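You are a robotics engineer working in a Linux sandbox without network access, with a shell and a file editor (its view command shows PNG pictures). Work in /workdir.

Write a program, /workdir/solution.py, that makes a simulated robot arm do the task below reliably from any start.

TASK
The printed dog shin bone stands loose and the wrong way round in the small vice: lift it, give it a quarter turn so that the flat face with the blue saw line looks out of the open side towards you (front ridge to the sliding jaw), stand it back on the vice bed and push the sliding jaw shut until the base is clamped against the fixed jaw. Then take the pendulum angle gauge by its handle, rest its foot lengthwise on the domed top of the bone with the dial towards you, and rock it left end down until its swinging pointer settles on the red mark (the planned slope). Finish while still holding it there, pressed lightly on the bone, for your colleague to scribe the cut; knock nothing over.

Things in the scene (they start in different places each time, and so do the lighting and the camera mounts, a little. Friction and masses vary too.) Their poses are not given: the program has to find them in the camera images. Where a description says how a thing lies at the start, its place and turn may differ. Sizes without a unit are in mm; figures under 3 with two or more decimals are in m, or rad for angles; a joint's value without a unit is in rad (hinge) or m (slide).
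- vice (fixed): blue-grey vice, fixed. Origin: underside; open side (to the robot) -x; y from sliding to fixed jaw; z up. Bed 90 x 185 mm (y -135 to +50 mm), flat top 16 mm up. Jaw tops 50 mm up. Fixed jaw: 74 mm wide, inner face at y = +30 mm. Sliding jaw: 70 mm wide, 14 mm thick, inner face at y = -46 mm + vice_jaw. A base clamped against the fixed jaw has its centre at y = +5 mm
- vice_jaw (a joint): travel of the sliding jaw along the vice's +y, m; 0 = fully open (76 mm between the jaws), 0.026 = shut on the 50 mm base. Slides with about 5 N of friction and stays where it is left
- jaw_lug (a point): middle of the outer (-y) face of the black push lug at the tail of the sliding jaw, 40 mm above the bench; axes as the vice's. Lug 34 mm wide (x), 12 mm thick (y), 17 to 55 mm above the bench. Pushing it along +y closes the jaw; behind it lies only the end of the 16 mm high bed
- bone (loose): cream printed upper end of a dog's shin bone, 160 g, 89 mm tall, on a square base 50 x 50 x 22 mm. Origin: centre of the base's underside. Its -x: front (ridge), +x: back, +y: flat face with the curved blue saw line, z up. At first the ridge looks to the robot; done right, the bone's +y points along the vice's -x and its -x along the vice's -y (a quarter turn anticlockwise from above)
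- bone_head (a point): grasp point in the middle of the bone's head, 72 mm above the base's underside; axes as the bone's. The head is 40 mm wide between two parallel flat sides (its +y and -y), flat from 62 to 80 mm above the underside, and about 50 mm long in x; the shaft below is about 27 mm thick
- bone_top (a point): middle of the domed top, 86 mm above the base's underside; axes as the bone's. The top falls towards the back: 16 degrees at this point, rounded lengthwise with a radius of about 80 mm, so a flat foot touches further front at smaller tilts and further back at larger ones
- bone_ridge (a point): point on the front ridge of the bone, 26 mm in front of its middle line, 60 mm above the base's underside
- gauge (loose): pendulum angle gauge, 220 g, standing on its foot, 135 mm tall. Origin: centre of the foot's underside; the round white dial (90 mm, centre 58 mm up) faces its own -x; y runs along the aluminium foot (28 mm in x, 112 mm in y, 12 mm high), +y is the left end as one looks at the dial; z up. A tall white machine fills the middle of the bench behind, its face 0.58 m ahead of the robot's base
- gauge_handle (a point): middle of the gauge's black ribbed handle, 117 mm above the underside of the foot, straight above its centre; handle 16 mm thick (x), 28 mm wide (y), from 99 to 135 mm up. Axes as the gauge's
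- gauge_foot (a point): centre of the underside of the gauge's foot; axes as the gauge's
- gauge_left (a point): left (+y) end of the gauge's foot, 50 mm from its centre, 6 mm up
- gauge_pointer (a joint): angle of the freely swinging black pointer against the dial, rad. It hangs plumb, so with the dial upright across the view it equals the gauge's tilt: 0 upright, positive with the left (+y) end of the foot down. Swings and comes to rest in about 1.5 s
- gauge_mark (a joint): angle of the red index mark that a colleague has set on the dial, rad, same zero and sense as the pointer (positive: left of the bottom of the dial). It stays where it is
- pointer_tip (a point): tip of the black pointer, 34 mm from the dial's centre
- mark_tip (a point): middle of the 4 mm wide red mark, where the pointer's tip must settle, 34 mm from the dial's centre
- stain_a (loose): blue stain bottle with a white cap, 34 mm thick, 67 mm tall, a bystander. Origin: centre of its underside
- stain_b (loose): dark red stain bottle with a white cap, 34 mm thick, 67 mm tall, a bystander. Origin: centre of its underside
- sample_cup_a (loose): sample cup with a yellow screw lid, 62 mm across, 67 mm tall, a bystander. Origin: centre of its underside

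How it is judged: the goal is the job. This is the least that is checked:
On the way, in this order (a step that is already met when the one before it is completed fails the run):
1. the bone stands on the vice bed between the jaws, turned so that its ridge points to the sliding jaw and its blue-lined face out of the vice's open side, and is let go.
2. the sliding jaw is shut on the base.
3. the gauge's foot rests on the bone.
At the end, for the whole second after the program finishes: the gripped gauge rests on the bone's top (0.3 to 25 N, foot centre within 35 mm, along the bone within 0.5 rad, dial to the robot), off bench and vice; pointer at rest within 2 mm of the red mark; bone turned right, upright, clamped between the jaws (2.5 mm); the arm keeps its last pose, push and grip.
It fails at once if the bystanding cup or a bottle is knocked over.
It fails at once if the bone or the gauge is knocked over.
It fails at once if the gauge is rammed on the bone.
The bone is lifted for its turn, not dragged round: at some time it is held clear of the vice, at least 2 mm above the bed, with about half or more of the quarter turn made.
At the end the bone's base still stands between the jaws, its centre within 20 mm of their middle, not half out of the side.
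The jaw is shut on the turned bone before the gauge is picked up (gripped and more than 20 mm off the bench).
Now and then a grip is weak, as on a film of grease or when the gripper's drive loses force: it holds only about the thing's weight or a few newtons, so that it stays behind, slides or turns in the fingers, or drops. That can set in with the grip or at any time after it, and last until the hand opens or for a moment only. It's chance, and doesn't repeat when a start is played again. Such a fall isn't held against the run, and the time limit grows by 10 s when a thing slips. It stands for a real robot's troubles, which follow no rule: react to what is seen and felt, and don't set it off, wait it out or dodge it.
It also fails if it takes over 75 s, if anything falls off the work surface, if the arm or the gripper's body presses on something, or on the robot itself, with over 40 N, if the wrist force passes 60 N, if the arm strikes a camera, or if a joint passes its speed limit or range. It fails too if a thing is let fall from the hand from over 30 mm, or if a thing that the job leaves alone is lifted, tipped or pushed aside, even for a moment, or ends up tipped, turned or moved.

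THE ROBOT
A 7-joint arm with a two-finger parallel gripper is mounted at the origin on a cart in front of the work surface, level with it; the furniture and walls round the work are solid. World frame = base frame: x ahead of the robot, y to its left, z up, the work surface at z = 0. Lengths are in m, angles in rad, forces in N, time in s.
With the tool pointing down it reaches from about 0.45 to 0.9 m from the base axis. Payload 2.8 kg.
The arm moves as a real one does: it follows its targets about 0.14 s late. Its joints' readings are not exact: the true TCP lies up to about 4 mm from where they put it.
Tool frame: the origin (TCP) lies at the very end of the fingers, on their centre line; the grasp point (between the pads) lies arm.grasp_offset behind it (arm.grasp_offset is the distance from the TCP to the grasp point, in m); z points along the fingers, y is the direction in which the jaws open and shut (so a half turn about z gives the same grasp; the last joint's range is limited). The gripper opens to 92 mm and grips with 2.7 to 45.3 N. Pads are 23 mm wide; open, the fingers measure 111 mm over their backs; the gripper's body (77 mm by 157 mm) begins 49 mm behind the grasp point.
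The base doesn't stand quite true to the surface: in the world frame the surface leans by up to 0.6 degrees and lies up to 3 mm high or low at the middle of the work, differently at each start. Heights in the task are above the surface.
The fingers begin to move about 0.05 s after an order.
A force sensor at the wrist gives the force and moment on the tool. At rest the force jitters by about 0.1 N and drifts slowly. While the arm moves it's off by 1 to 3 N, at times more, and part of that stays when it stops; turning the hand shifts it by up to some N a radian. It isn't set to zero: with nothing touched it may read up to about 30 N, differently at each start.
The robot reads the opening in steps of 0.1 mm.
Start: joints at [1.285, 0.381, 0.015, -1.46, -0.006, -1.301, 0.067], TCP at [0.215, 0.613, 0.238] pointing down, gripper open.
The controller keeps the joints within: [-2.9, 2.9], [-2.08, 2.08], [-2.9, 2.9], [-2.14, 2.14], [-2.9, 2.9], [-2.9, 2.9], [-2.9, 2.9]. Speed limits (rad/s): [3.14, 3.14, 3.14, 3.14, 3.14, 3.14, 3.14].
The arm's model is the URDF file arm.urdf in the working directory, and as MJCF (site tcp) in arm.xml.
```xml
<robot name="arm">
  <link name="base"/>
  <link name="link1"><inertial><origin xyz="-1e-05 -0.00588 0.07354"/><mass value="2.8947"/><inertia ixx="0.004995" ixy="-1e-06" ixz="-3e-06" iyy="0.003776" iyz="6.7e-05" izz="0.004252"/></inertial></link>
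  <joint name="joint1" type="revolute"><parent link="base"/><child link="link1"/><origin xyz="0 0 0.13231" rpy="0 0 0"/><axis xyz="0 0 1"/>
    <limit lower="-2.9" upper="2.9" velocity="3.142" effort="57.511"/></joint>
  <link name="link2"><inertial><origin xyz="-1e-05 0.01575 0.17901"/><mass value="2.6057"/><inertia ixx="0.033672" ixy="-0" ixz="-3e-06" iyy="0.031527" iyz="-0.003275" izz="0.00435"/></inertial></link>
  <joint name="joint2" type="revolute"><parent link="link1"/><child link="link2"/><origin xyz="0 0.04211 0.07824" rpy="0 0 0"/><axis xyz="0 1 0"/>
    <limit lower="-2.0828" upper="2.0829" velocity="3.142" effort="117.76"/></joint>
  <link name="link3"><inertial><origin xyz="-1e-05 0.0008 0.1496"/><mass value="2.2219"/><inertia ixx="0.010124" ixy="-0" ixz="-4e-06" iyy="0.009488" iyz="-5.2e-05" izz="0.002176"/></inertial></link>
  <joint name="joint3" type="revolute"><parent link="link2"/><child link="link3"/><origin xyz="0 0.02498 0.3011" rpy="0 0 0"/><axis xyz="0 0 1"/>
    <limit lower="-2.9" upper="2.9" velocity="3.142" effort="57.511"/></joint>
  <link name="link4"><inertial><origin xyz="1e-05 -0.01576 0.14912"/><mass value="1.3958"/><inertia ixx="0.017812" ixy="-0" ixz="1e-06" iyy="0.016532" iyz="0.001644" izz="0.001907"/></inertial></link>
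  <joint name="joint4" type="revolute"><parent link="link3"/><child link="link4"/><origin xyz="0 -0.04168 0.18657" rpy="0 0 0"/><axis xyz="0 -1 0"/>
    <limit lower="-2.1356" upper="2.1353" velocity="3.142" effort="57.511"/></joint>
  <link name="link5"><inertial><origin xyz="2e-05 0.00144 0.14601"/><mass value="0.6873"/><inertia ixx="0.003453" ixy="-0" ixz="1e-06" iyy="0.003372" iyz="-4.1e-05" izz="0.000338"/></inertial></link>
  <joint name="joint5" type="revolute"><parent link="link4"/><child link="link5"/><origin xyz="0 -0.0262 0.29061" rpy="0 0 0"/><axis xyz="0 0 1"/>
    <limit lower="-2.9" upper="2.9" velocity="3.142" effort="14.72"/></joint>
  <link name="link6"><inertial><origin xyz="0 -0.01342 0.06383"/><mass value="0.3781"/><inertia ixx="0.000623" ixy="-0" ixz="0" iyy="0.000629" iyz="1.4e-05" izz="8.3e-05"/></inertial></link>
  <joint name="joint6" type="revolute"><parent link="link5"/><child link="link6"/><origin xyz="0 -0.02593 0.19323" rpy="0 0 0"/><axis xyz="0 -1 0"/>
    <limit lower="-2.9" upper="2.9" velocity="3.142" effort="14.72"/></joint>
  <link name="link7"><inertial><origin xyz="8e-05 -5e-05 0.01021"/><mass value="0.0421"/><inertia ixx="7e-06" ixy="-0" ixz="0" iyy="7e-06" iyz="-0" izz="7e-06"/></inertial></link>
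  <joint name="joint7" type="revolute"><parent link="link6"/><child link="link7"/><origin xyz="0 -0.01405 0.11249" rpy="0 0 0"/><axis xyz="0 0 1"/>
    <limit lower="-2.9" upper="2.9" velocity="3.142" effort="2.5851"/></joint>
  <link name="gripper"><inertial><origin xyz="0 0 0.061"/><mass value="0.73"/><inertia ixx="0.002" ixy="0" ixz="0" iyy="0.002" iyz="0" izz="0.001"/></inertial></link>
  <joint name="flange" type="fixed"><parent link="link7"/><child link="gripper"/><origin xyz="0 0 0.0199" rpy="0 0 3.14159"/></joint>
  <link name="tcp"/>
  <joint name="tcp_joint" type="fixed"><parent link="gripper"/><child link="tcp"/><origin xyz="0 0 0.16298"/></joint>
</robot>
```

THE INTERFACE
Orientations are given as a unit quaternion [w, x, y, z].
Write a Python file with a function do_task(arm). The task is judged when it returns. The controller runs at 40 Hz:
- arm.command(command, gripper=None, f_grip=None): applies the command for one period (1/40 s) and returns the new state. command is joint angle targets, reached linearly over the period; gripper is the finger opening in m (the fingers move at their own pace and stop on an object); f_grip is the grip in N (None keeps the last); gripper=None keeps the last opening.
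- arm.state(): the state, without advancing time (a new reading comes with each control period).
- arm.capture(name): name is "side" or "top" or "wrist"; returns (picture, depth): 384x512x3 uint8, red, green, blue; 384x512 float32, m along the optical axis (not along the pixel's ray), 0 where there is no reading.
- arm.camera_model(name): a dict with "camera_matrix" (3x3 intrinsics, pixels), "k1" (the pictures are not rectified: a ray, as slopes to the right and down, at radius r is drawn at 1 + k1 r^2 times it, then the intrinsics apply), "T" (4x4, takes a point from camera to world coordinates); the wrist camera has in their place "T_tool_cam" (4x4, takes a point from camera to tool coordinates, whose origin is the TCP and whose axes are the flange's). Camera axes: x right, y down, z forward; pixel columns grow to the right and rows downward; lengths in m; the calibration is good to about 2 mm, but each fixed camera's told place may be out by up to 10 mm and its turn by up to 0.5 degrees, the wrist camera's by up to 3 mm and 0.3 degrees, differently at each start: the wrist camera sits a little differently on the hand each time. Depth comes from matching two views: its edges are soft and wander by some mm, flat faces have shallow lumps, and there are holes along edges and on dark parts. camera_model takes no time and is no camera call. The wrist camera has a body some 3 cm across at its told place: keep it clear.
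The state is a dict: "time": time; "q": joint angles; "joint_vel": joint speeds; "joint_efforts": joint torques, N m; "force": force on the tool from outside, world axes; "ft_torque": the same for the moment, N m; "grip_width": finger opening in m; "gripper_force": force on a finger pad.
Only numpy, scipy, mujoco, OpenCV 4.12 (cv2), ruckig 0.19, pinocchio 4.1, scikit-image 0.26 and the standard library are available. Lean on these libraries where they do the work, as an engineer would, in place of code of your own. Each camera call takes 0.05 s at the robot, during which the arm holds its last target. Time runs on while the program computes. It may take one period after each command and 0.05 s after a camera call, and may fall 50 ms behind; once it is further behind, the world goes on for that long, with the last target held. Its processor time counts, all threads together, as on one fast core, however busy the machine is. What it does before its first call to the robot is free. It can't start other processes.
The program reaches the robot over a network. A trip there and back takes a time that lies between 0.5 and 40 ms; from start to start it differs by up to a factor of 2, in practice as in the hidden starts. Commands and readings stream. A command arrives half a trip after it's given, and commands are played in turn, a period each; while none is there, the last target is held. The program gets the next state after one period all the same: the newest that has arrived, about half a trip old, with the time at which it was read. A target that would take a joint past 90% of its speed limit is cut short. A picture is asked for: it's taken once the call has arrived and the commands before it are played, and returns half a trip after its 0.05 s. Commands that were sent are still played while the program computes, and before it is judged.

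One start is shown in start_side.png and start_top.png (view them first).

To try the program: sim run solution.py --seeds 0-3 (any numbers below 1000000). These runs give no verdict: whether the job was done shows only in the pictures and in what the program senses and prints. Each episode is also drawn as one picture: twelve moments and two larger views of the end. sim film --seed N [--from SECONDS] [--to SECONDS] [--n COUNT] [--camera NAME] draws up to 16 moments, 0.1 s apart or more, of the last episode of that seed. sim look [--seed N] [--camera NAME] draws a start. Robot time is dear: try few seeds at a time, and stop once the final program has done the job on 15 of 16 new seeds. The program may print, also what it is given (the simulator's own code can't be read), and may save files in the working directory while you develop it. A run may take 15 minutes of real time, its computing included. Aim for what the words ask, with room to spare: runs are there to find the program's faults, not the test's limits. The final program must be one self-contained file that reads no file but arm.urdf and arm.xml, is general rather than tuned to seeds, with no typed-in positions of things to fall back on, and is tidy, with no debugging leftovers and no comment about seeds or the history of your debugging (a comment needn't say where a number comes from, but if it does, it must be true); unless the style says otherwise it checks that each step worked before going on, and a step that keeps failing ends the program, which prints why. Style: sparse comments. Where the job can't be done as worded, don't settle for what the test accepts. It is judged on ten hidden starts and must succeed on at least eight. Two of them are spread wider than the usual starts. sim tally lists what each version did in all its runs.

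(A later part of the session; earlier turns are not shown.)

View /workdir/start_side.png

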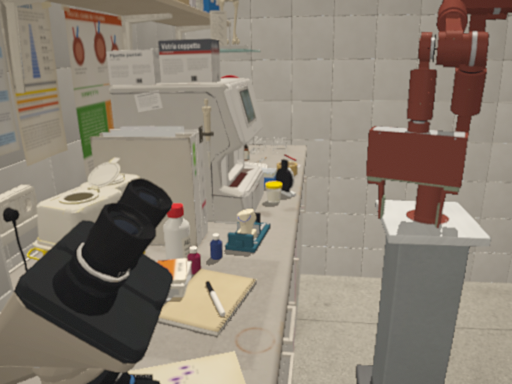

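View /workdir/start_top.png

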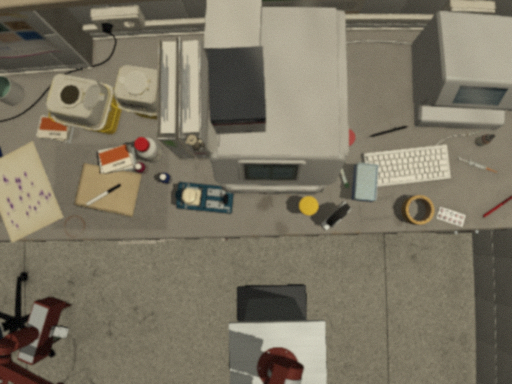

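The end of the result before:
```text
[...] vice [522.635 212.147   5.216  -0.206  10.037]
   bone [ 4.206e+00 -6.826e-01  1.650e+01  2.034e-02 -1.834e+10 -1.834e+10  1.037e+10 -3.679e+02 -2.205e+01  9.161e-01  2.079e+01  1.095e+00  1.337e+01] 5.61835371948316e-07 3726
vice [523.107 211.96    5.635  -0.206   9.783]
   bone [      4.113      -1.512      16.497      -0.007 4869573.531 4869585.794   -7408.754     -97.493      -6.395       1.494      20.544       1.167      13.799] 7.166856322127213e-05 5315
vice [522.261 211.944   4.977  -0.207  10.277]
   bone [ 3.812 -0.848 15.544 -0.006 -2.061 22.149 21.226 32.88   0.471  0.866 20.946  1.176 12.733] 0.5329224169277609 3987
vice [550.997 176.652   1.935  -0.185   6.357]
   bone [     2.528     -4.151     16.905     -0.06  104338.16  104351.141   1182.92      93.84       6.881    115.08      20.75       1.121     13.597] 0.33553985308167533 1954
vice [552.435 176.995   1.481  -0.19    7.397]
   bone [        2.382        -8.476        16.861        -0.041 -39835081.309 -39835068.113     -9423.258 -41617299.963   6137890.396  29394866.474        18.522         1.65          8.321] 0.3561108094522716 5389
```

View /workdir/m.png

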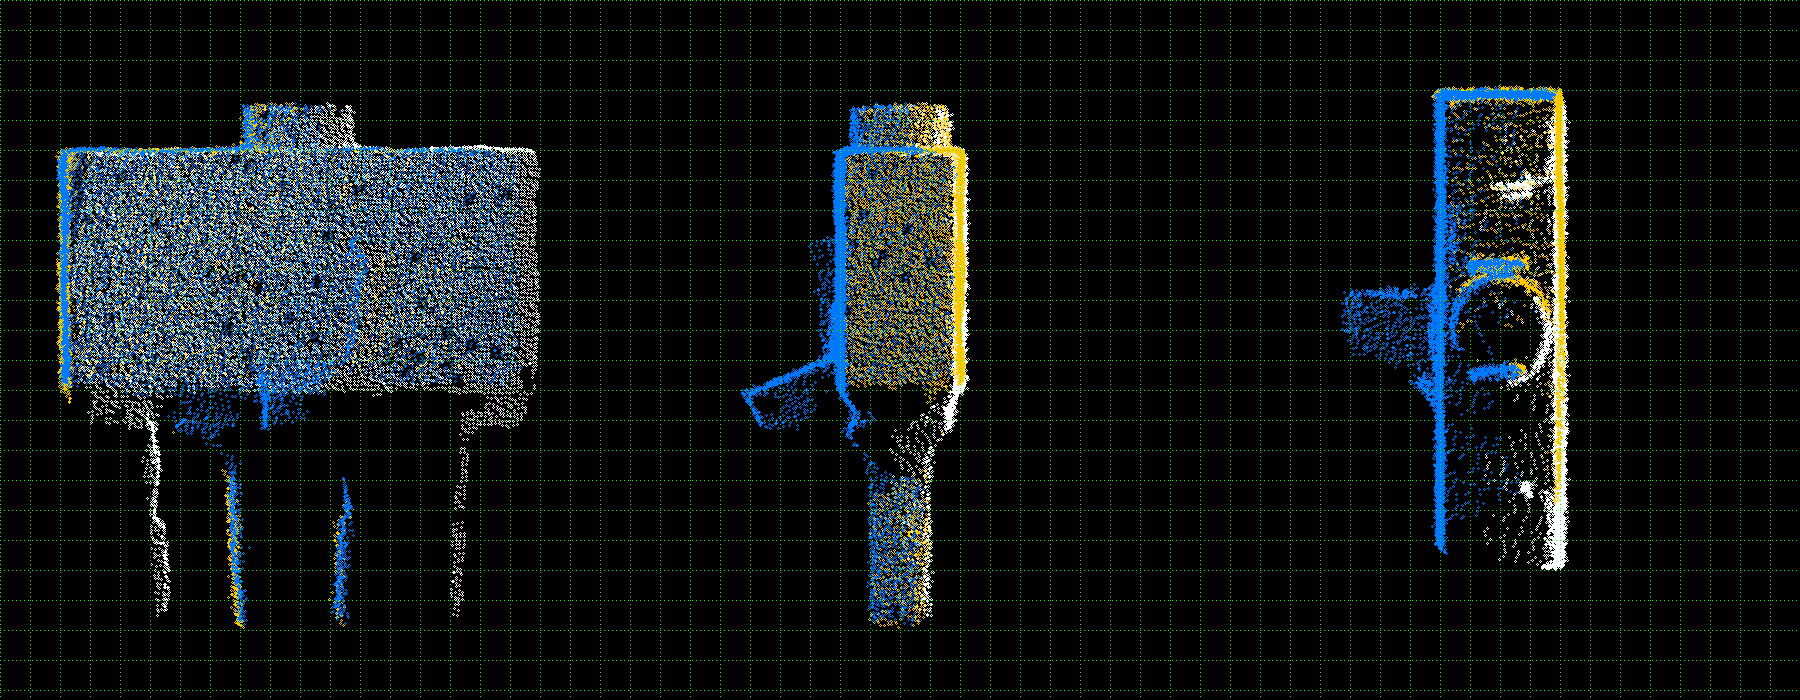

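```bash
cd /workdir; cat > solution.py <<'E'
"""Turn the shin bone in the vice, clamp it, and hold the angle gauge on it at the marked slope.

Poses are 4x4 matrices in metres; shape models are signed distances in millimetres.
"""
from itertools import product

import cv2
import mujoco
import numpy as np
import ruckig
from scipy.optimize import least_squares
from scipy.spatial import cKDTree
from scipy.spatial.transform import Rotation

DT = 1 / 40
GRIP = 40.0
FULL_OPEN = 0.092
MACHINE_FACE = 0.58
ROOM = 12.0                 # mm wanted between the hand and its surroundings
BED = 0.016
JAW_SHUT = 0.026
LUG_FACE = -0.131           # vice y of the lug's outer face with the jaw fully open
DOME_RADIUS = 0.080
DOME_CENTRE = np.array([-DOME_RADIUS * np.sin(0.279), 0, 0.086 - DOME_RADIUS * np.cos(0.279)])
PRESS = 6.0

# The wrist works flipped over, so the camera rides on the robot's side of the hand and faces the
# dial. Joint 5 keeps its value from this posture, which also settles the arm's redundancy.
POSTURE = np.array([1.3, 0.5, -1.2, -1.8, -2.65, 1.1, 0.0])
FREE_JOINTS = [0, 1, 2, 3, 5, 6]
JOINT_RANGE = np.array([2.85, 2.03, 2.85, 2.11, 2.85, 2.85, 2.85])
MODEL = mujoco.MjModel.from_xml_path("arm.xml")
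DATA = mujoco.MjData(MODEL)


class Failure(Exception):
    """A step did not work."""


class Slip(Failure):
    """The thing in the hand moved in the fingers or left them."""


# ---------------------------------------------------------------- poses and kinematics

def frame(x=0.0, y=0.0, z=0.0, yaw=0.0, tilt=0.0, pitch=0.0):
    """Positive tilt leans the z axis towards +y, positive pitch towards -x."""
    T = np.eye(4)
    T[:3, :3] = Rotation.from_euler("ZXY", [yaw, -tilt, -pitch]).as_matrix()
    T[:3, 3] = x, y, z
    return T


def hand(*args, **kwargs):
    """As frame(), for the tool pointing down with its camera on the -x side."""
    return frame(*args, **kwargs) @ np.diag([-1.0, 1.0, -1.0, 1.0])


def shifted(T, offset):
    T = T.copy()
    T[:3, 3] += offset
    return T


def inverse(T):
    return np.linalg.inv(T)


def apply(T, points):
    return points @ T[:3, :3].T + T[:3, 3]


def local(T, points):
    """World points in the frame T, in mm."""
    return (points - T[:3, 3]) @ T[:3, :3] * 1000


def yaw_of(T):
    return np.arctan2(-T[0, 1], T[1, 1])


def lean_of(T):
    return np.arccos(min(T[2, 2], 1.0))


def turn_between(A, B):
    return cv2.Rodrigues(B[:3, :3] @ A[:3, :3].T)[0].ravel()


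def between(A, B, s):
    T = shifted(A, s * (B[:3, 3] - A[:3, 3]))
    T[:3, :3] = cv2.Rodrigues(s * turn_between(A, B))[0] @ A[:3, :3]
    return T


def along(poses, spacing=0.015):
    yield poses[0]
    for A, B in zip(poses, poses[1:]):
        length = np.linalg.norm(B[:3, 3] - A[:3, 3]) + 0.08 * np.linalg.norm(turn_between(A, B))
        for s in np.linspace(0, 1, int(length / spacing) + 2)[1:]:
            yield between(A, B, s)


def forward(q):
    DATA.qpos[:] = q
    mujoco.mj_kinematics(MODEL, DATA)
    T = np.eye(4)
    T[:3, :3] = DATA.site_xmat[0].reshape(3, 3)
    T[:3, 3] = DATA.site_xpos[0]
    return T


def solve(T, q):
    """Joint angles near q for the tool pose T, or None if it is out of range."""
    q = q.copy()
    jacobian = np.zeros((6, 7))
    for _ in range(40):
        now = forward(q)
        error = np.r_[T[:3, 3] - now[:3, 3], turn_between(now, T)]
        if np.abs(error).max() < 2e-5:
            return q if np.all(np.abs(q) < JOINT_RANGE) and q[1] > 0.12 else None
        mujoco.mj_comPos(MODEL, DATA)
        mujoco.mj_jacSite(MODEL, DATA, jacobian[:3], jacobian[3:], 0)
        J = jacobian[:, FREE_JOINTS]
        change = J.T @ np.linalg.solve(J @ J.T + 1e-6 * np.eye(6), error)
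        q[FREE_JOINTS] += change * min(1.0, 0.3 / np.abs(change).max())
    return None


def progress(speed, acceleration):
    """Jerk-limited samples of a path parameter from 0 to 1, one per control period."""
    request, trajectory = ruckig.InputParameter(1), ruckig.Trajectory(1)
    request.current_position, request.target_position = [0.0], [1.0]
    request.max_velocity, request.max_acceleration = [speed], [acceleration]
    request.max_jerk = [8 * acceleration]
    ruckig.Ruckig(1).calculate(request, trajectory)
    times = np.linspace(0, trajectory.duration, int(trajectory.duration / DT) + 2)[1:]
    return [trajectory.at_time(t)[0][0] for t in times]


# ---------------------------------------------------------------- shapes

def corner(*sides):
    """Signed distance to the meeting of mutually square half-spaces."""
    outside = np.sqrt(sum(np.maximum(side, 0) ** 2 for side in sides))
    return outside + np.minimum(np.maximum.reduce(sides), 0)


def boxes(p, extents):
    """Signed distance to a union of boxes, each (x0, x1, y0, y1, z0, z1)."""
    x, y, z = p.T
    return np.minimum.reduce([
        corner(np.maximum(x0 - x, x - x1), np.maximum(y0 - y, y - y1), np.maximum(z0 - z, z - z1))
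        for x0, x1, y0, y1, z0, z1 in extents])


def vice_shape(p, jaw):
    """The vice together with the bench under it."""
    fixed = [(-45, 45, -135, 50, -5, 16), (-37, 37, 30, 44, 0, 50), (-31, 31, -112, -50, 0, 21.4)]
    sliding = [(-35, 35, -60, -46, 0, 50), (-17, 17, -131, -119, 17, 55), (-8, 8, -120, -55, 0, 31)]
    return np.minimum.reduce([boxes(p, fixed), boxes(p - [0, jaw, 0], sliding), p[:, 2]])


def bone_shape(p):
    x, y, z = p[:, 0], np.abs(p[:, 1]), p[:, 2]
    dome = np.hypot(x - 1000 * DOME_CENTRE[0], z - 1000 * DOME_CENTRE[2]) - 1000 * DOME_RADIUS
    head = np.maximum.reduce([dome, y - 20, np.hypot(x + 2, y) - 22, 58 - z])
    ridge = np.maximum.reduce([(0.87 * y - x + 0.47 * (z - 70) - 32) / 1.33, x, dome, 55 - z, y - 18])
    shaft = np.maximum.reduce([(1.17 * y - x - 21) / 1.54, y - 13.3, x - 12, z - 60, -z])
    return np.minimum.reduce([boxes(p, [(-25, 25, -25, 25, 0, 22)]), head, ridge, shaft])


def gauge_shape(p):
    x, radius = p[:, 0], np.hypot(p[:, 1], p[:, 2] - 58)
    case = np.maximum(corner(np.abs(x) - 12.6, radius - 45.3), -corner(x + 9, radius - 40.2))
    return np.minimum(case, boxes(p, [(-14, 14, -56, 56, 0, 12), (-8, 8, -14, 14, 90, 135)]))


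def finger_shape(p, width):
    inner = 500 * width
    p = np.c_[p[:, 0], np.abs(p[:, 1]) - inner, p[:, 2]]
    return boxes(p, [(-9.5, 9.5, 0, 9.5, -41, 0), (-9.5, 9.5, 3, 9.5, -68, 0)])


def body_shape(p):
    """The hand without its fingers: body, rear bracket, camera, wrist tube and wrist housing."""
    return boxes(p, [(-20, 20, -79, 79, -162, -68), (-55, 0, -14, 14, -90, -70),
                     (-48, 0, -14, 14, -70, -61), (20, 96, -20, 14, -165, -127),
                     (-21, 21, -21, 21, -270, -160), (-28, 28, -20, 90, -325, -262)])


def fit(shape, points, guess, upright=True, extra=(), count=900):
    """Fit a shape to points. Returns the pose, extra parameters and share of points on it."""
    if len(points) < 100:
        return guess, extra, 0.0
    points = points[::len(points) // count + 1]
    size = 4 if upright else 6

    def pose(v):
        T = shifted(guess, v[:3] / 1000)
        turn = np.array([0, 0, v[3]]) if upright else v[3:6]
        T[:3, :3] = cv2.Rodrigues(turn / 50)[0] @ guess[:3, :3]
        return T

    def distances(v):
        return shape(local(pose(v), points), *v[size:])

    v = np.r_[np.zeros(size), extra]
    for scale in (4.0, 1.0):
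        result = least_squares(distances, v, loss="cauchy", f_scale=scale, x_scale=3.0, ftol=1e-3,
                               max_nfev=20)
        v = result.x
    return pose(v), v[size:], np.mean(np.abs(result.fun) < 2.0)


# ---------------------------------------------------------------- seeing

class Camera:
    def __init__(self, arm, name):
        model = arm.camera_model(name)
        self.name = name
        self.matrix = np.array(model["camera_matrix"])
        self.distortion = np.array([model["k1"], 0, 0, 0])
        self.mount = np.array(model["T_tool_cam" if name == "wrist" else "T"])
        pixels = np.mgrid[:512, :384].T.astype(float)
        slopes = cv2.undistortPoints(pixels.reshape(-1, 1, 2), self.matrix, self.distortion)
        self.rays = np.dstack([slopes.reshape(384, 512, 2), np.ones((384, 512))])


class View:
    """A picture, and its trustworthy depth pixels as coloured world points."""

    def __init__(self, camera, picture, depth, tool=None, width=None):
        self.camera, self.picture, self.tool = camera, picture, tool
        self.pose = camera.mount if tool is None else tool @ camera.mount
        near, far = cv2.erode(depth, None), cv2.dilate(depth, None)
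        sound = (near > 0) & (far - near < 0.04 * depth)
        if tool is not None:
            sound[1::2, ::2] = sound[::2, 1::2] = False
            sound &= depth > 0.085
        points = apply(self.pose, camera.rays[sound] * depth[sound, None])
        keep = (points[:, 2] > -0.03) & (points[:, 2] < 0.48) & (np.abs(points[:, 1]) < 0.6)
        keep &= (points[:, 0] > 0.35) & (points[:, 0] < 0.76)
        if tool is not None:
            close = np.flatnonzero(depth[sound] < 0.19)
            p = local(tool, points[close])
            keep[close[(finger_shape(p, width) < 4) | (body_shape(p) < 8)]] = False
        self.points, self.colours = points[keep], picture[sound][keep].astype(float)

    def inside(self, T, extent):
        p = local(T, self.points)
        return self.points[np.all((p > extent[::2]) & (p < extent[1::2]), axis=1)]

    def against_bench(self):
        """Heights above the bench, and colours relative to the bench's."""
        low = self.points[:, 2] < 0.025
        return (self.points[:, 2] - np.median(self.points[low, 2]),
                self.colours / np.median(self.colours[low], axis=0))


def thinned(points, cell):
    cells = np.floor(points / cell).astype(np.int64) @ [1, 1 << 12, 1 << 24]
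    return points[np.unique(cells, return_index=True)[1]]


def largest_cluster(points, what):
    if len(points) < 15:
        raise Failure(f"cannot see the {what}")
    cells = ((points[:, :2] - points[:, :2].min(axis=0)) / 0.005).astype(int)
    grid = np.zeros(cells.max(axis=0) + 1, np.uint8)
    grid[tuple(cells.T)] = 1
    labels = cv2.connectedComponents(cv2.dilate(grid, None))[1][tuple(cells.T)]
    return points[labels == np.bincount(labels).argmax()]


def lengthwise(points):
    """Level frame in the middle of an oblong patch, its y along the patch and to the left."""
    centre, sides, angle = cv2.minAreaRect(points[:, :2].astype(np.float32))
    yaw = np.radians(angle) + (np.pi / 2 if sides[0] > sides[1] else 0)
    return frame(*centre, yaw=(yaw + np.pi / 2) % np.pi - np.pi / 2)


def spot_vice(view):
    height, colour = view.against_bench()
    red, green, blue = colour.T
    teal = (red < 0.7 * green) & (green > 0.65 * blue) & (green < 1.1 * blue) & (height < 0.06)
    return lengthwise(largest_cluster(view.points[teal], "vice")) @ frame(y=0.0425)


def spot_gauge(view, near=None):
    height, colour = view.against_bench()
    black = (colour.max(axis=1) < 0.4) & (height > 0.07) & (height < 0.15)
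    if near is not None:
        black &= np.linalg.norm(view.points[:, :2] - near[:2, 3], axis=1) < 0.08
    return lengthwise(largest_cluster(view.points[black], "gauge"))


def fit_vice(view, guess, jaw):
    points = view.inside(guess, (-58, 58, -148, 60, -15, 62))
    x, y, z = local(guess, points).T
    points = points[~((y > -44 + 1000 * jaw) & (y < 27) & (z > 22))]
    vice, (jaw,), share = fit(vice_shape, points, guess, extra=[1000 * jaw], count=2500)
    if share < 0.7:
        raise Failure("cannot make out the vice")
    return vice, jaw / 1000


def bone_points(view, vice, jaw, near):
    points = view.inside(near, (-55, 55, -55, 55, -10, 110))
    return points[vice_shape(local(vice, points), 1000 * jaw) > 3]


def find_bone(view, vice, jaw, yaw):
    """The bone's pose at or by the vice; the given yaw is tried first."""
    points = view.inside(vice, (-130, 60, -70, 60, 74, 150))
    red, _, blue = view.colours.T
    head = largest_cluster(points, "bone standing up")
    middle = frame(*np.median(head[:, :2], axis=0), np.percentile(head[:, 2], 95) - 0.088)
    points = bone_points(view, vice, jaw, middle)
    best, best_share = None, 0.0
    for turn in np.radians([0, -45, -90, 45, 90, -135, 135, 180]):
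        bone, _, share = fit(bone_shape, points, middle @ frame(yaw=yaw + turn), upright=False)
        if share > best_share:
            best, best_share = bone, share
        if share > 0.88:
            break
    if best_share < 0.7:
        raise Failure("cannot make out the bone")
    return best


def fit_gauge(view, guess, upright):
    points = view.inside(guess, (-32, 32, -66, 66, 4, 150))
    gauge, _, share = fit(gauge_shape, points, guess, upright, count=1500)
    return gauge if share > 0.7 else None


def read_dial(view, gauge):
    """Angles of the pointer and the red mark, by matching a drawing of them to the picture."""
    camera = view.camera
    eye = inverse(gauge) @ view.pose
    outline = np.array(list(product((-0.008, -0.018), (-0.032, 0.032), (0.008, 0.07))))
    pixels = cv2.projectPoints(apply(inverse(eye), outline), np.zeros(3), np.zeros(3),
                               camera.matrix, camera.distortion)[0][:, 0]
    left, top, width, height = cv2.boundingRect(np.clip(pixels, 0, [511, 383]).astype(np.int32))
    window = np.s_[top:top + height, left:left + width]
    rays = cv2.resize(camera.rays[window], None, fx=2, fy=2) @ eye[:3, :3].T
    origin = 1000 * eye[:3, 3]
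    slope_y, slope_z = (np.float32(rays[..., i] / rays[..., 0]) for i in (1, 2))

    def plane(x, shift_y, angle):
        """Pixels' places on a plane parallel to the dial: along and across a hand at this angle."""
        y = slope_y * float(x - origin[0]) + float(origin[1] - shift_y)
        down = slope_z * float(origin[0] - x) + float(58 - origin[2])
        sin, cos = float(np.sin(angle)), float(np.cos(angle))
        return y * sin + down * cos, y * cos - down * sin

    def cover(distance):
        return np.clip(0.5 - distance / 1.2, 0, 1)

    def blurred(image):
        return cv2.GaussianBlur(cv2.resize(image, (width, height), interpolation=cv2.INTER_AREA),
                                (5, 5), 0.8)

    picture = view.picture[window].astype(np.float32)
    radius = cv2.resize(np.hypot(*plane(-9, 0, 0)), (width, height))
    face = radius < 29
    if face.sum() < 200:
        raise Failure("the dial is out of sight")
    white = np.median(picture[face], axis=0)
    red, green, _ = (picture / white).transpose(2, 0, 1)
    paper = cv2.morphologyEx(cv2.blur(red, (3, 3)), cv2.MORPH_CLOSE, np.ones((3, 25)))
    darkness = 1 - red / np.maximum(paper, 0.1)
    redness = (red - green) / np.maximum(red, 0.7)

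    def mismatch(v):
        shift_x, shift_y, pointer, mark = v
        dark, paint = 0, 0
        for depth in (-0.7, 0.7):
            r, t = plane(-11.3 + depth + shift_x, shift_y, pointer / 34)
            dark = np.maximum(dark, cover(np.minimum.reduce([
                np.hypot(r, t) - 4.5, np.hypot(r - 20, t) - 5.2,
                np.maximum(np.abs(t) - 1.6 + r / 40, np.abs(r - 18) - 18)])))
            r, t = plane(-14.3 + depth + shift_x, shift_y, mark / 34)
            paint = np.maximum(paint, cover(np.hypot(r - 41, t) - 4.6))
        r, t = plane(-10.3 + shift_x, shift_y, mark / 34)
        paint = np.maximum(paint, cover(np.maximum(np.abs(t) - 2, np.abs(r - 34) - 6)) * (1 - dark))
        return np.r_[(0.68 * blurred(dark) - darkness)[face], (0.85 * blurred(paint) - redness).ravel()]

    reddest = cv2.resize(plane(-12, 0, 0)[1], (width, height))[redness > 0.5]
    if len(reddest) < 10:
        raise Failure("cannot see the red mark")
    mark = 34 * np.arcsin(np.clip(np.median(reddest) / 39, -1, 1))
    start = min(([0, 0, pointer, mark] for pointer in range(-10, 25, 5)),
                key=lambda v: np.sum(mismatch(v) ** 2))
    result = least_squares(lambda v: mismatch(v - 100), np.add(start, 100.0), loss="soft_l1",
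                           f_scale=0.2, diff_step=1e-3, ftol=1e-3, max_nfev=20)
    if np.sum(result.fun ** 2) > 0.4 * (np.sum(darkness[face] ** 2) + np.sum(redness ** 2)):
        raise Failure("cannot read the dial")
    return (result.x[2:] - 100) / 34


def aligned(points, reference):
    """A fixed camera's points, moved so that they lie on the wrist camera's."""
    tree = cKDTree(reference)
    sample = points[(points[:, 2] > 0.03) & (tree.query(points, distance_upper_bound=0.02)[0] < 1)]
    sample = sample[::len(sample) // 1200 + 1]
    shift = np.zeros(3)
    for reach in np.linspace(0.02, 0.005, 25):
        distance, index = tree.query(sample + shift, distance_upper_bound=reach)
        paired = np.isfinite(distance)
        if paired.sum() > 30:
            shift += 1.8 * np.mean(reference[index[paired]] - sample[paired] - shift, axis=0)
    return points + shift


# ---------------------------------------------------------------- the arm

class Robot:
    def __init__(self, arm, cameras):
        self.arm, self.cameras = arm, cameras
        self.state = arm.state()
        self.q = np.array(self.state["q"])
        self.target = forward(self.q)
        self.opening = FULL_OPEN
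        self.held_width = None

    @property
    def tool(self):
        return forward(self.state["q"])

    @property
    def force(self):
        return np.array(self.state["force"])

    def tick(self):
        self.state = self.arm.command(self.q, gripper=self.opening, f_grip=GRIP)
        if self.held_width is not None and self.state["grip_width"] < self.held_width - 0.008:
            self.held_width = None
            raise Slip("it left the fingers")

    def aim(self, T):
        q = solve(T, self.q)
        if q is None:
            raise Failure("a pose is out of reach")
        self.q, self.target = q, T
        self.tick()

    def wait(self, seconds):
        """Hold still, and return the mean force."""
        forces = []
        for _ in range(round(seconds / DT)):
            self.tick()
            forces.append(self.force)
        return np.mean(forces, axis=0)

    def settle(self):
        for _ in range(20):
            self.tick()
            if np.abs(self.state["q"] - self.q).max() < 0.002:
                return

    def swing(self, T):
        """Joint-space move into the working posture, through free space."""
        start, goal = self.q, solve(T, POSTURE)
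        if goal is None:
            raise Failure("the first viewpoint is out of reach")
        span = np.abs(goal - start).max()
        for s in progress(2.2 / span, 5.0 / span):
            self.q = start + s * (goal - start)
            self.tick()
        self.target = T

    def joint_path(self, poses):
        path = [self.q]
        for T in poses:
            path.append(solve(T, path[-1]))
            if path[-1] is None:
                return None
        return np.array(path)

    def move(self, *poses, speed=0.3):
        """Straight moves that stop and back off when the hand bumps into something."""
        for goal in poses:
            start, free = self.target, self.force
            path = self.joint_path(between(start, goal, s) for s in np.linspace(0.1, 1, 10))
            if path is None:
                raise Failure("a move is out of reach")
            seconds = max(np.linalg.norm(goal[:3, 3] - start[:3, 3]) / speed,
                          np.linalg.norm(turn_between(start, goal)) / 1.6,
                          10 * np.abs(np.diff(path, axis=0)).max() / 2.0, 1e-3)
            trail = [self.tool]
            for s in progress(1 / seconds, 3 / seconds):
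                self.aim(between(start, goal, s))
                trail.append(self.tool)
                if np.linalg.norm(self.force - free) > 18:
                    for T in trail[:-8:-1]:
                        self.aim(T)
                    raise Failure("the hand bumped into something")

    def feel(self, direction, distance, limit, speed, free):
        """Creep along a direction until the force against it reaches the limit."""
        start = self.target
        for travel in np.arange(0, distance, speed * DT):
            self.aim(shifted(start, travel * direction))
            if (free - self.force) @ direction > limit:
                reached = (self.tool[:3, 3] - start[:3, 3]) @ direction
                self.aim(shifted(start, reached * direction))
                return True
        return False

    def open(self, width):
        self.held_width = None
        for self.opening in np.r_[np.arange(self.state["grip_width"], width, 0.1 * DT), width]:
            self.tick()
        for _ in range(30):
            if abs(self.state["grip_width"] - width) < 0.003:
                return
            self.tick()

    def grip(self, width):
        for self.opening in np.arange(self.state["grip_width"], width - 0.004, -0.06 * DT):
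            self.tick()
        self.opening = 0.0
        self.wait(0.3)
        if abs(self.state["grip_width"] - width) > 0.004:
            raise Slip("the fingers did not close on it squarely")
        self.held_width = self.state["grip_width"]

    def look(self):
        self.settle()
        picture, depth = self.arm.capture("wrist")
        self.state = self.arm.state()
        return View(self.cameras["wrist"], picture, depth, self.tool, self.state["grip_width"])

    def centre_camera(self, depth):
        """Correct the wrist camera's place from its view of the open fingers."""
        camera, width = self.cameras["wrist"], self.state["grip_width"]
        sound = (cv2.erode(depth, None) > 0) & (depth < 0.19)
        p = 1000 * apply(camera.mount, camera.rays[sound] * depth[sound, None])
        p = p[(finger_shape(p, width) < 5) & (p[:, 2] > -58) & (p[:, 2] < -6)][::3]
        shift = least_squares(lambda v: finger_shape(p + v, width), np.zeros(3), loss="cauchy",
                              f_scale=0.7, bounds=(-3.5, 3.5), ftol=1e-4).x
        camera.mount = shifted(camera.mount, shift / 1000)


# ---------------------------------------------------------------- the job

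UP = np.array([0.0, 0.0, 1.0])
BACK = np.array([-1.0, 0.0, 0.0])


class Job:
    def __init__(self, arm):
        cameras = {name: Camera(arm, name) for name in ("top", "side", "wrist")}
        self.arm, self.robot = arm, Robot(arm, cameras)
        self.obstacles = np.empty((0, 3))
        self.vice = self.bone = self.gauge = self.in_hand = None
        self.jaw = 0.008

    def run(self):
        self.survey()
        self.retry("turning the bone", self.turn_bone, 4)
        self.retry("shutting the vice", self.shut_vice, 3)
        self.retry("setting the gauge", self.set_gauge, 4)

    def retry(self, name, step, tries):
        for _ in range(tries):
            try:
                return step()
            except Failure as failure:
                print(f"{self.robot.state['time']:.1f} s, {name}: {failure}")
        raise Failure(f"{name} failed {tries} times")

    # Keeping clear

    def clearance(self, poses, fingers=None):
        """Least distance in mm from the hand to what has been seen, along straight moves."""
        least = ROOM
        for T in along(poses):
            p = local(T, self.obstacles)
            p = p[np.all(np.abs(p - [20, 5, -160]) < [90, 100, 180], axis=1)]
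            if len(p):
                least = min(least, body_shape(p).min())
                if fingers is not None:
                    least = min(least, finger_shape(p[p[:, 2] < -20], fingers).min(initial=ROOM))
        return least

    def choose(self, routes, what, fingers=None):
        """The first reachable route with enough room, or else the roomiest."""
        best, best_room = None, -4.0
        for route in routes:
            if self.robot.joint_path(route) is None:
                continue
            room = self.clearance(route, fingers)
            if room > best_room + 0.5:
                best, best_room = route, room
            if room >= ROOM:
                break
        if best is None:
            raise Failure(f"no room to {what}")
        print("  room", what, round(best_room, 1))
        return best

    def travel(self, goal, speed=0.3):
        """Move to the goal, by way of the open side of the bench if need be."""
        start = self.robot.target
        routes = [[start, goal]]
        for back in (0.03, 0.06, 0.09):
            out, into = shifted(start, back * BACK), shifted(goal, back * BACK)
            routes += [[start, out, goal], [start, into, goal], [start, out, into, goal]]
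        self.robot.move(*self.choose(routes, "move", self.robot.opening)[1:], speed=speed)

    def viewpoint(self, thing, y, z):
        """A pose in front of a thing from which the wrist camera sees it."""
        x, y, _ = apply(frame(*thing[:3, 3], yaw_of(thing)), np.array([-0.05, y, 0]))
        x = min(x, MACHINE_FACE - 0.09)
        for rise, pitch, out in product((0, 0.03), (0.12, 0.0), (0, 0.02, 0.04)):
            T = hand(x + out, y, z + rise, yaw_of(thing), pitch=pitch)
            if solve(T, POSTURE) is not None:
                return T
        raise Failure("no viewpoint within reach")

    # Finding things

    def survey(self):
        robot = self.robot
        top, side = (View(robot.cameras[name], *self.arm.capture(name)) for name in ("top", "side"))
        robot.centre_camera(self.arm.capture("wrist")[1])
        vice, self.gauge = spot_vice(top), spot_gauge(top)
        y = vice[1, 3]
        robot.swing(hand(0.27, y + 0.15, 0.33, pitch=0.1))
        robot.move(hand(MACHINE_FACE - 0.14, min(y, 0.22), 0.34, pitch=0.35))
        view = robot.look()
        self.vice, self.jaw = fit_vice(view, spot_vice(view), self.jaw)
        seen = thinned(view.points, 0.003)
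        clouds = [seen] + [aligned(fixed.points, seen) for fixed in (top, side)]
        points = thinned(np.vstack(clouds), 0.006)
        points = points[(points[:, 2] > 0.04) & (points[:, 0] < 0.72)]
        company = cKDTree(points).query(points, k=5)[0][:, -1]
        self.obstacles = points[company < 0.012]
        self.inspect_vice(0.0)

    def inspect_vice(self, turn):
        self.robot.opening = FULL_OPEN
        self.travel(self.viewpoint(self.vice, -0.005, 0.15))
        view = self.robot.look()
        self.vice, self.jaw = fit_vice(view, self.vice, self.jaw)
        self.bone = find_bone(view, self.vice, self.jaw, yaw_of(self.vice) + turn)
        B = inverse(self.vice) @ self.bone
        print("  vice", self.robot.state["time"], self.vice[:3, 3].round(4), round(yaw_of(self.vice), 3), round(self.jaw, 4), "bone", B[:3, 3].round(4), round(yaw_of(B), 3), round(lean_of(B), 3))

    def bone_is_seated(self):
        bone = inverse(self.vice) @ self.bone
        return (abs(yaw_of(bone) - np.pi / 2) < 0.15 and lean_of(bone) < 0.08
                and abs(bone[0, 3]) < 0.014 and -0.026 < bone[1, 3] < 0.009
                and abs(bone[2, 3] - BED) < 0.004)

    # The bone

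    def turn_bone(self):
        if self.bone is None:
            self.inspect_vice(np.pi / 4)
        if self.bone_is_seated():
            return
        if lean_of(self.bone) > 0.7:
            raise Failure("the bone has fallen over")
        route = self.choose(self.bone_routes(), "turn the bone")
        bone, self.bone = self.bone, None
        self.carry_bone(bone, *route)
        self.inspect_vice(np.pi / 2)
        if not self.bone_is_seated():
            raise Failure("the bone does not stand right")

    def bone_routes(self):
        outward, leftward = -self.vice[:3, 0], self.vice[:3, 1]
        middle = (-0.016 + self.jaw) / 2
        for front, inset, pitch, height in product((0, 0.03, 0.06, 0.09), (0, 0.007),
                                                   (0, -0.07, 0.1, -0.14), (0.059, 0.064)):
            grasp = frame(-0.002, 0, height + 0.0115) @ hand(pitch=pitch) @ frame(z=0.0115)
            pick = self.bone @ grasp
            place = self.vice @ frame(-inset, max(middle, -0.001), BED, np.pi / 2) @ grasp
            above = shifted(place, front * outward + 0.043 * UP)
            raised = shifted(pick, front * outward)
            raised[2, 3] = max(above[2, 3], pick[2, 3] + 0.01)
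            approach = self.bone @ shifted(grasp, [-min(front, 0.05), 0, 0.045])
            away = shifted(place, min(front, 0.05) * leftward + 0.042 * UP)
            yield [approach, pick, shifted(pick, 0.007 * UP), raised, above,
                   shifted(place, 0.007 * UP), place, away]

    def held_bone(self, expected):
        """Look at the bone in the hand; returns the view and the bone's pose in the tool frame."""
        view = self.robot.look()
        guess = view.tool @ expected
        points = bone_points(view, self.vice, self.jaw, guess)
        bone, _, share = fit(bone_shape, points, guess, upright=False)
        held = inverse(view.tool) @ bone
        print("  held", round(share, 2), ((held - expected)[:3, 3] * 1000).round(1), turn_between(expected, held).round(3))
        return view, held if share > 0.6 else expected

    def carry_bone(self, bone, approach, pick, lifted, raised, above, low, place, away):
        robot = self.robot
        self.robot.opening = 0.075
        self.travel(approach)
        robot.move(pick, speed=0.12)
        robot.settle()
        held = inverse(pick) @ bone
        seat = inverse(self.vice) @ place @ held
        try:
            robot.grip(0.040)
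            for pose in (lifted, raised):
                robot.move(pose, speed=0.15)
                now = self.held_bone(held)[1]
                if now[2, 3] - held[2, 3] > 0.004:
                    if pose is raised:
                        robot.move(lifted, speed=0.08)
                    self.set_down(0.012)
                    raise Slip("the bone slid in the fingers")
            robot.move(above, speed=0.15)
            view, held = self.held_bone(now)
            vice = fit_vice(view, self.vice, self.jaw)[0]
            exact = vice @ seat @ inverse(held)
            print("  corr", ((exact - place)[:3, 3] * 1000).round(1), turn_between(place, exact).round(3))
            robot.move(shifted(exact, above[:3, 3] - place[:3, 3]), shifted(exact, 0.005 * UP), speed=0.1)
            self.set_down(0.012)
        finally:
            robot.open(0.070)
            robot.move(away if np.linalg.norm(turn_between(robot.target, away)) < 0.3
                       else shifted(robot.target, (approach - pick)[:3, 3]), speed=0.15)

    def set_down(self, distance):
        self.robot.settle()
        return self.robot.feel(-UP, distance, 2.5, 0.012, self.robot.wait(0.1))

    # The vice

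    def shut_vice(self):
        robot = self.robot
        route = self.choose(self.lug_routes(), "push the jaw")
        over, behind, _ = route
        push = self.vice[:3, 1]
        robot.opening = 0.027
        self.travel(over)
        robot.move(behind, speed=0.1)
        robot.settle()
        free = robot.wait(0.1)
        firm = robot.feel(push, JAW_SHUT - self.jaw + 0.022, 18.0, 0.014, free)
        robot.wait(0.2)
        robot.move(shifted(robot.target, -0.006 * push), speed=0.05)
        robot.move(shifted(robot.target, (over - behind)[:3, 3]), speed=0.15)
        self.jaw = JAW_SHUT
        self.inspect_vice(np.pi / 2)
        if not self.bone_is_seated():
            raise Failure("the bone has shifted")
        if not firm or self.jaw < JAW_SHUT - 0.002:
            raise Failure("the jaw is not shut")

    def lug_routes(self):
        """One finger goes behind the lug and pushes; the other rides in front of it."""
        for height, x, tilt, pitch in product((0.041, 0.046), (0, -0.007, -0.013),
                                              (-0.14, -0.05, -0.25), (0, 0.1, 0.18, 0.24, 0.3)):
            behind = self.vice @ hand(x, LUG_FACE + self.jaw + 0.0085, height, 0, tilt, pitch)
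            yield [shifted(behind, 0.028 * UP - 0.02 * pitch * self.vice[:3, 0]), behind,
                   shifted(behind, (JAW_SHUT - self.jaw + 0.008) * self.vice[:3, 1])]

    # The gauge

    def on_dome(self, tilt, mark, lift=0.0):
        """The gauge rolled to a tilt on the dome, so that at the mark it touches with its middle."""
        level = frame(*apply(self.bone, DOME_CENTRE), yaw_of(self.vice), tilt)
        return level @ frame(0, DOME_RADIUS * (mark - tilt), DOME_RADIUS + lift)

    def gauge_routes(self, mark):
        hover, final = self.on_dome(0, mark, 0.02), self.on_dome(mark, mark)
        for front, pitch in product((0, 0.03, 0.06), (0.24, 0.18, 0.3, 0.12, 0.06, 0)):
            grasp = frame(z=0.121) @ hand(pitch=pitch) @ frame(z=0.0115)
            pick = self.gauge @ grasp
            approach = self.gauge @ shifted(grasp, [-0.01 - front / 2, 0, 0.04])
            raised = shifted(self.gauge, front * BACK)
            raised[2, 3] = hover[2, 3]
            yield [approach, pick, shifted(pick, 0.007 * UP), raised @ grasp,
                   shifted(hover, front * BACK) @ grasp, hover @ grasp, final @ grasp]

    def held_gauge(self, expected):
        view = self.robot.look()
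        gauge = fit_gauge(view, view.tool @ expected, upright=False)
        if gauge is None:
            raise Slip("the gauge is not where it was gripped")
        held = inverse(view.tool) @ gauge
        print("  heldg", ((held - expected)[:3, 3] * 1000).round(1), turn_between(expected, held).round(3))
        return view, held

    def set_gauge(self):
        robot = self.robot
        robot.opening = FULL_OPEN
        self.travel(self.viewpoint(self.gauge, 0, 0.18))
        view = robot.look()
        guess = spot_gauge(view, self.gauge)
        guess[2, 3] = self.vice[2, 3]
        gauge = fit_gauge(view, guess, upright=True)
        if gauge is None:
            raise Failure("cannot make out the gauge")
        self.gauge = gauge
        pointer, mark = read_dial(view, gauge)
        print("  gauge", robot.state["time"], gauge[:3, 3].round(4), round(yaw_of(gauge), 3), np.degrees([pointer, mark]).round(2))
        approach, pick, lifted, raised, across, hover, _ = self.choose(self.gauge_routes(mark), "take the gauge")
        robot.opening = 0.06
        self.travel(approach)
        robot.move(pick, speed=0.1)
        robot.settle()
        held = inverse(pick) @ gauge
        try:
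            robot.grip(0.028)
            robot.move(lifted, speed=0.1)
            view, now = self.held_gauge(held)
            if now[2, 3] - held[2, 3] > 0.004:
                raise Slip("the gauge slid in the fingers")
        except Slip:
            self.set_down(0.008)
            robot.open(0.06)
            robot.move(approach, speed=0.15)
            raise
        robot.move(raised, across, hover, speed=0.25)
        view, held = self.held_gauge(now)
        self.rock(inverse(held), mark)

    def rock(self, grasp, mark):
        robot = self.robot
        robot.move(self.on_dome(0, mark, 0.006) @ grasp, speed=0.06)
        robot.settle()
        free = robot.wait(0.15)
        if not robot.feel(-UP, 0.014, 2.0, 0.007, free):
            raise Failure("the gauge's foot did not meet the bone")
        lift = (robot.target @ inverse(grasp) - self.on_dome(0, mark))[2, 3]
        print("  touch", robot.state["time"], round(lift * 1000, 1))

        def press(tilts):
            nonlocal lift
            for tilt in tilts:
                error = (robot.force - free)[2] - PRESS
                lift += np.clip(2e-4 * error, -0.003, 0.006) * DT
                robot.aim(self.on_dome(tilt, mark, lift) @ grasp)

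        tilt, change = 0.0, mark
        press([tilt] * 12)
        for _ in range(5):
            span = max(abs(change), 1e-3)
            press([tilt + s * change for s in progress(0.14 / span, 0.3 / span)])
            tilt += change
            press([tilt] * 50)
            view, held = self.held_gauge(inverse(grasp))
            pointer, seen = read_dial(view, view.tool @ held)
            change = seen - pointer
            print("  dial", robot.state["time"], np.degrees([tilt, pointer, seen]).round(2), (robot.force - free).round(1), round(lift * 1000, 1))
            if abs(change) < 0.015:
                return
        raise Failure("the pointer does not settle on the mark")


def do_task(arm):
    try:
        Job(arm).run()
        print("Done: the gauge rests on the clamped bone with its pointer on the mark.")
    except Failure as failure:
        print(f"Stopped: {failure}")
E
cat > offline.py <<'E'
import pickle,time,numpy as np,cv2,solution as S
from solution import *
np.set_printoptions(precision=3,suppress=True,linewidth=200)
class A:
    def __init__(s,m):s.m=m
    def camera_model(s,n):return s.m[n]
def tm(f,*a,**k):
    t=time.process_time();r=f(*a,**k);print("   [%s %.0f ms]"%(f.__name__,(time.process_time()-t)*1e3),end="");return r
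if __name__=="__main__":
 for fn,vs,gs in(("a0",(0,1,2,3),(5,6,7)),("a2",(0,1),(2,))):
  d=pickle.load(open(f"data/{fn}.pkl","rb"));cams={n:Camera(A(d["m"]),n) for n in d["m"]}
  R=Robot.__new__(Robot);R.cameras=cams;R.state=d["shots"][0][1];m0=cams["wrist"].mount;tm(R.centre_camera,d["shots"][0][0][1]);print((cams["wrist"].mount-m0)[:3,3]*1000)
  top=View(cams["top"],*d["top"]);side=View(cams["side"],*d["side"])
  P=lambda T:(T[:3,3]*1000,round(yaw_of(T),3),round(lean_of(T),3))
  g0=spot_gauge(top);print(P(spot_vice(top)),P(g0))
  V=[View(cams["wrist"],*c,forward(s["q"]),s["grip_width"]) for c,s in d["shots"]]
  seen=thinned(V[0].points,.003)
  for f in(top,side):print((tm(aligned,f.points,seen)-f.points)[0]*1000)
  for i in vs:
    g=spot_vice(V[i]);v,j=tm(fit_vice,V[i],g,.008);print(P(g),P(v),j);b=tm(find_bone,V[i],v,j,yaw_of(v));print(P(inverse(v)@b))
    pts=bone_points(V[i],v,j,b);print([round(fit(bone_shape,pts,b@frame(yaw=t),False)[2],2) for t in (0,.8,1.57,3.14,-1.57)])
  for i in gs:
    g=spot_gauge(V[i],g0);G=tm(fit_gauge,V[i],g,True);print(P(g),P(G),P(fit_gauge(V[i],G,False)));print(np.degrees(tm(read_dial,V[i],G)))
E
OMP_NUM_THREADS=1 python offline.py
```

```text
   [centre_camera 12 ms][-0.16  -1.083  0.21 ]
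(array([527.523, 215.261,   0.   ]), np.float64(-0.206), np.float64(0.0)) (array([ 485.146, -201.719,    0.   ]), np.float64(0.312), np.float64(0.0))
   [aligned 39 ms][-7.39  -2.787 -4.388]
   [aligned 50 ms][-0.732 -5.953 13.487]
   [fit_vice 25 ms](array([520.25 , 211.518,   0.   ]), np.float64(-0.207), np.float64(0.0)) (array([522.377, 209.116,   5.078]), np.float64(-0.21), np.float64(0.0)) 0.008862571769381941
   [find_bone 18 ms](array([ 3.951, -0.924, 15.87 ]), np.float64(0.032), np.float64(0.013))
[np.float64(0.93), np.float64(0.93), np.float64(0.7), np.float64(0.61), np.float64(0.67)]
   [fit_vice 26 ms](array([521.335, 212.153,   0.   ]), np.float64(-0.207), np.float64(0.0)) (array([522.881, 211.063,   5.013]), np.float64(-0.207), np.float64(0.0)) 0.010176877218502092
   [find_bone 17 ms](array([ 4.119, -1.131, 15.756]), np.float64(0.026), np.float64(0.016))
[np.float64(0.97), np.float64(0.97), np.float64(0.71), np.float64(0.61), np.float64(0.66)]
   [fit_vice 29 ms](array([521.43 , 213.005,   0.   ]), np.float64(-0.201), np.float64(0.0)) (array([523.349, 211.307,   5.378]), np.float64(-0.207), np.float64(0.0)) 0.009274947447430655
   [find_bone 19 ms](array([ 4.029, -1.678, 15.756]), np.float64(0.002), np.float64(0.009))
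[np.float64(0.96), np.float64(0.96), np.float64(0.68), np.float64(0.6), np.float64(0.65)]
   [fit_vice 31 ms](array([520.465, 210.386,   0.   ]), np.float64(-0.203), np.float64(0.0)) (array([522.475, 211.018,   4.722]), np.float64(-0.206), np.float64(0.0)) 0.00980963374592134
   [find_bone 18 ms](array([ 4.163, -1.091, 15.831]), np.float64(-0.009), np.float64(0.015))
[np.float64(0.98), np.float64(0.98), np.float64(0.7), np.float64(0.56), np.float64(0.67)]
   [fit_gauge 12 ms](array([ 478.166, -202.855,    0.   ]), np.float64(0.292), np.float64(0.0)) (array([ 480.009, -207.707,    2.738]), np.float64(0.311), np.float64(0.0)) (array([ 480.134, -207.611,    2.736]), np.float64(0.31), np.float64(0.003))
   [read_dial 26 ms][-0.612 14.068]
   [fit_gauge 11 ms](array([ 479.042, -206.085,    0.   ]), np.float64(0.279), np.float64(0.0)) (array([ 479.532, -207.407,    2.799]), np.float64(0.313), np.float64(0.0)) (array([ 479.509, -207.412,    2.827]), np.float64(0.313), np.float64(0.001))
   [read_dial 19 ms][ 0.159 13.801]
   [fit_gauge 11 ms](array([ 479.557, -206.264,    0.   ]), np.float64(0.284), np.float64(0.0)) (array([ 479.482, -207.742,    2.897]), np.float64(0.306), np.float64(0.0)) (array([ 479.241, -207.598,    2.932]), np.float64(0.306), np.float64(0.005))
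   [read_dial 24 ms][-0.425 13.792]
   [centre_camera 9 ms][ 0.242 -0.413 -0.554]
(array([558.857, 180.115,   0.   ]), np.float64(-0.192), np.float64(0.0)) (array([ 504.115, -287.989,    0.   ]), np.float64(-0.077), np.float64(0.0))
   [aligned 47 ms][-10.209  -3.171  -3.331]
   [aligned 51 ms][-11.229 -10.07    9.63 ]
   [fit_vice 26 ms](array([548.07 , 177.674,   0.   ]), np.float64(-0.18), np.float64(0.0)) (array([550.62 , 176.252,   2.377]), np.float64(-0.186), np.float64(0.0)) 0.005413518223154476
Traceback (most recent call last):
  File "/workdir/offline.py", line 20, in <module>
    g=spot_vice(V[i]);v,j=tm(fit_vice,V[i],g,.008);print(P(g),P(v),j);b=tm(find_bone,V[i],v,j,yaw_of(v));print(P(inverse(v)@b))
                                                                        ~~^^^^^^^^^^^^^^^^^^^^^^^^^^^^^^
  File "/workdir/offline.py", line 8, in tm
    t=time.process_time();r=f(*a,**k);print("   [%s %.0f ms]"%(f.__name__,(time.process_time()-t)*1e3),end="");return r
                            ~^^^^^^^^
  File "/workdir/solution.py", line 328, in find_bone
    raise Failure("cannot make out the bone")
solution.Failure: cannot make out the bone
```

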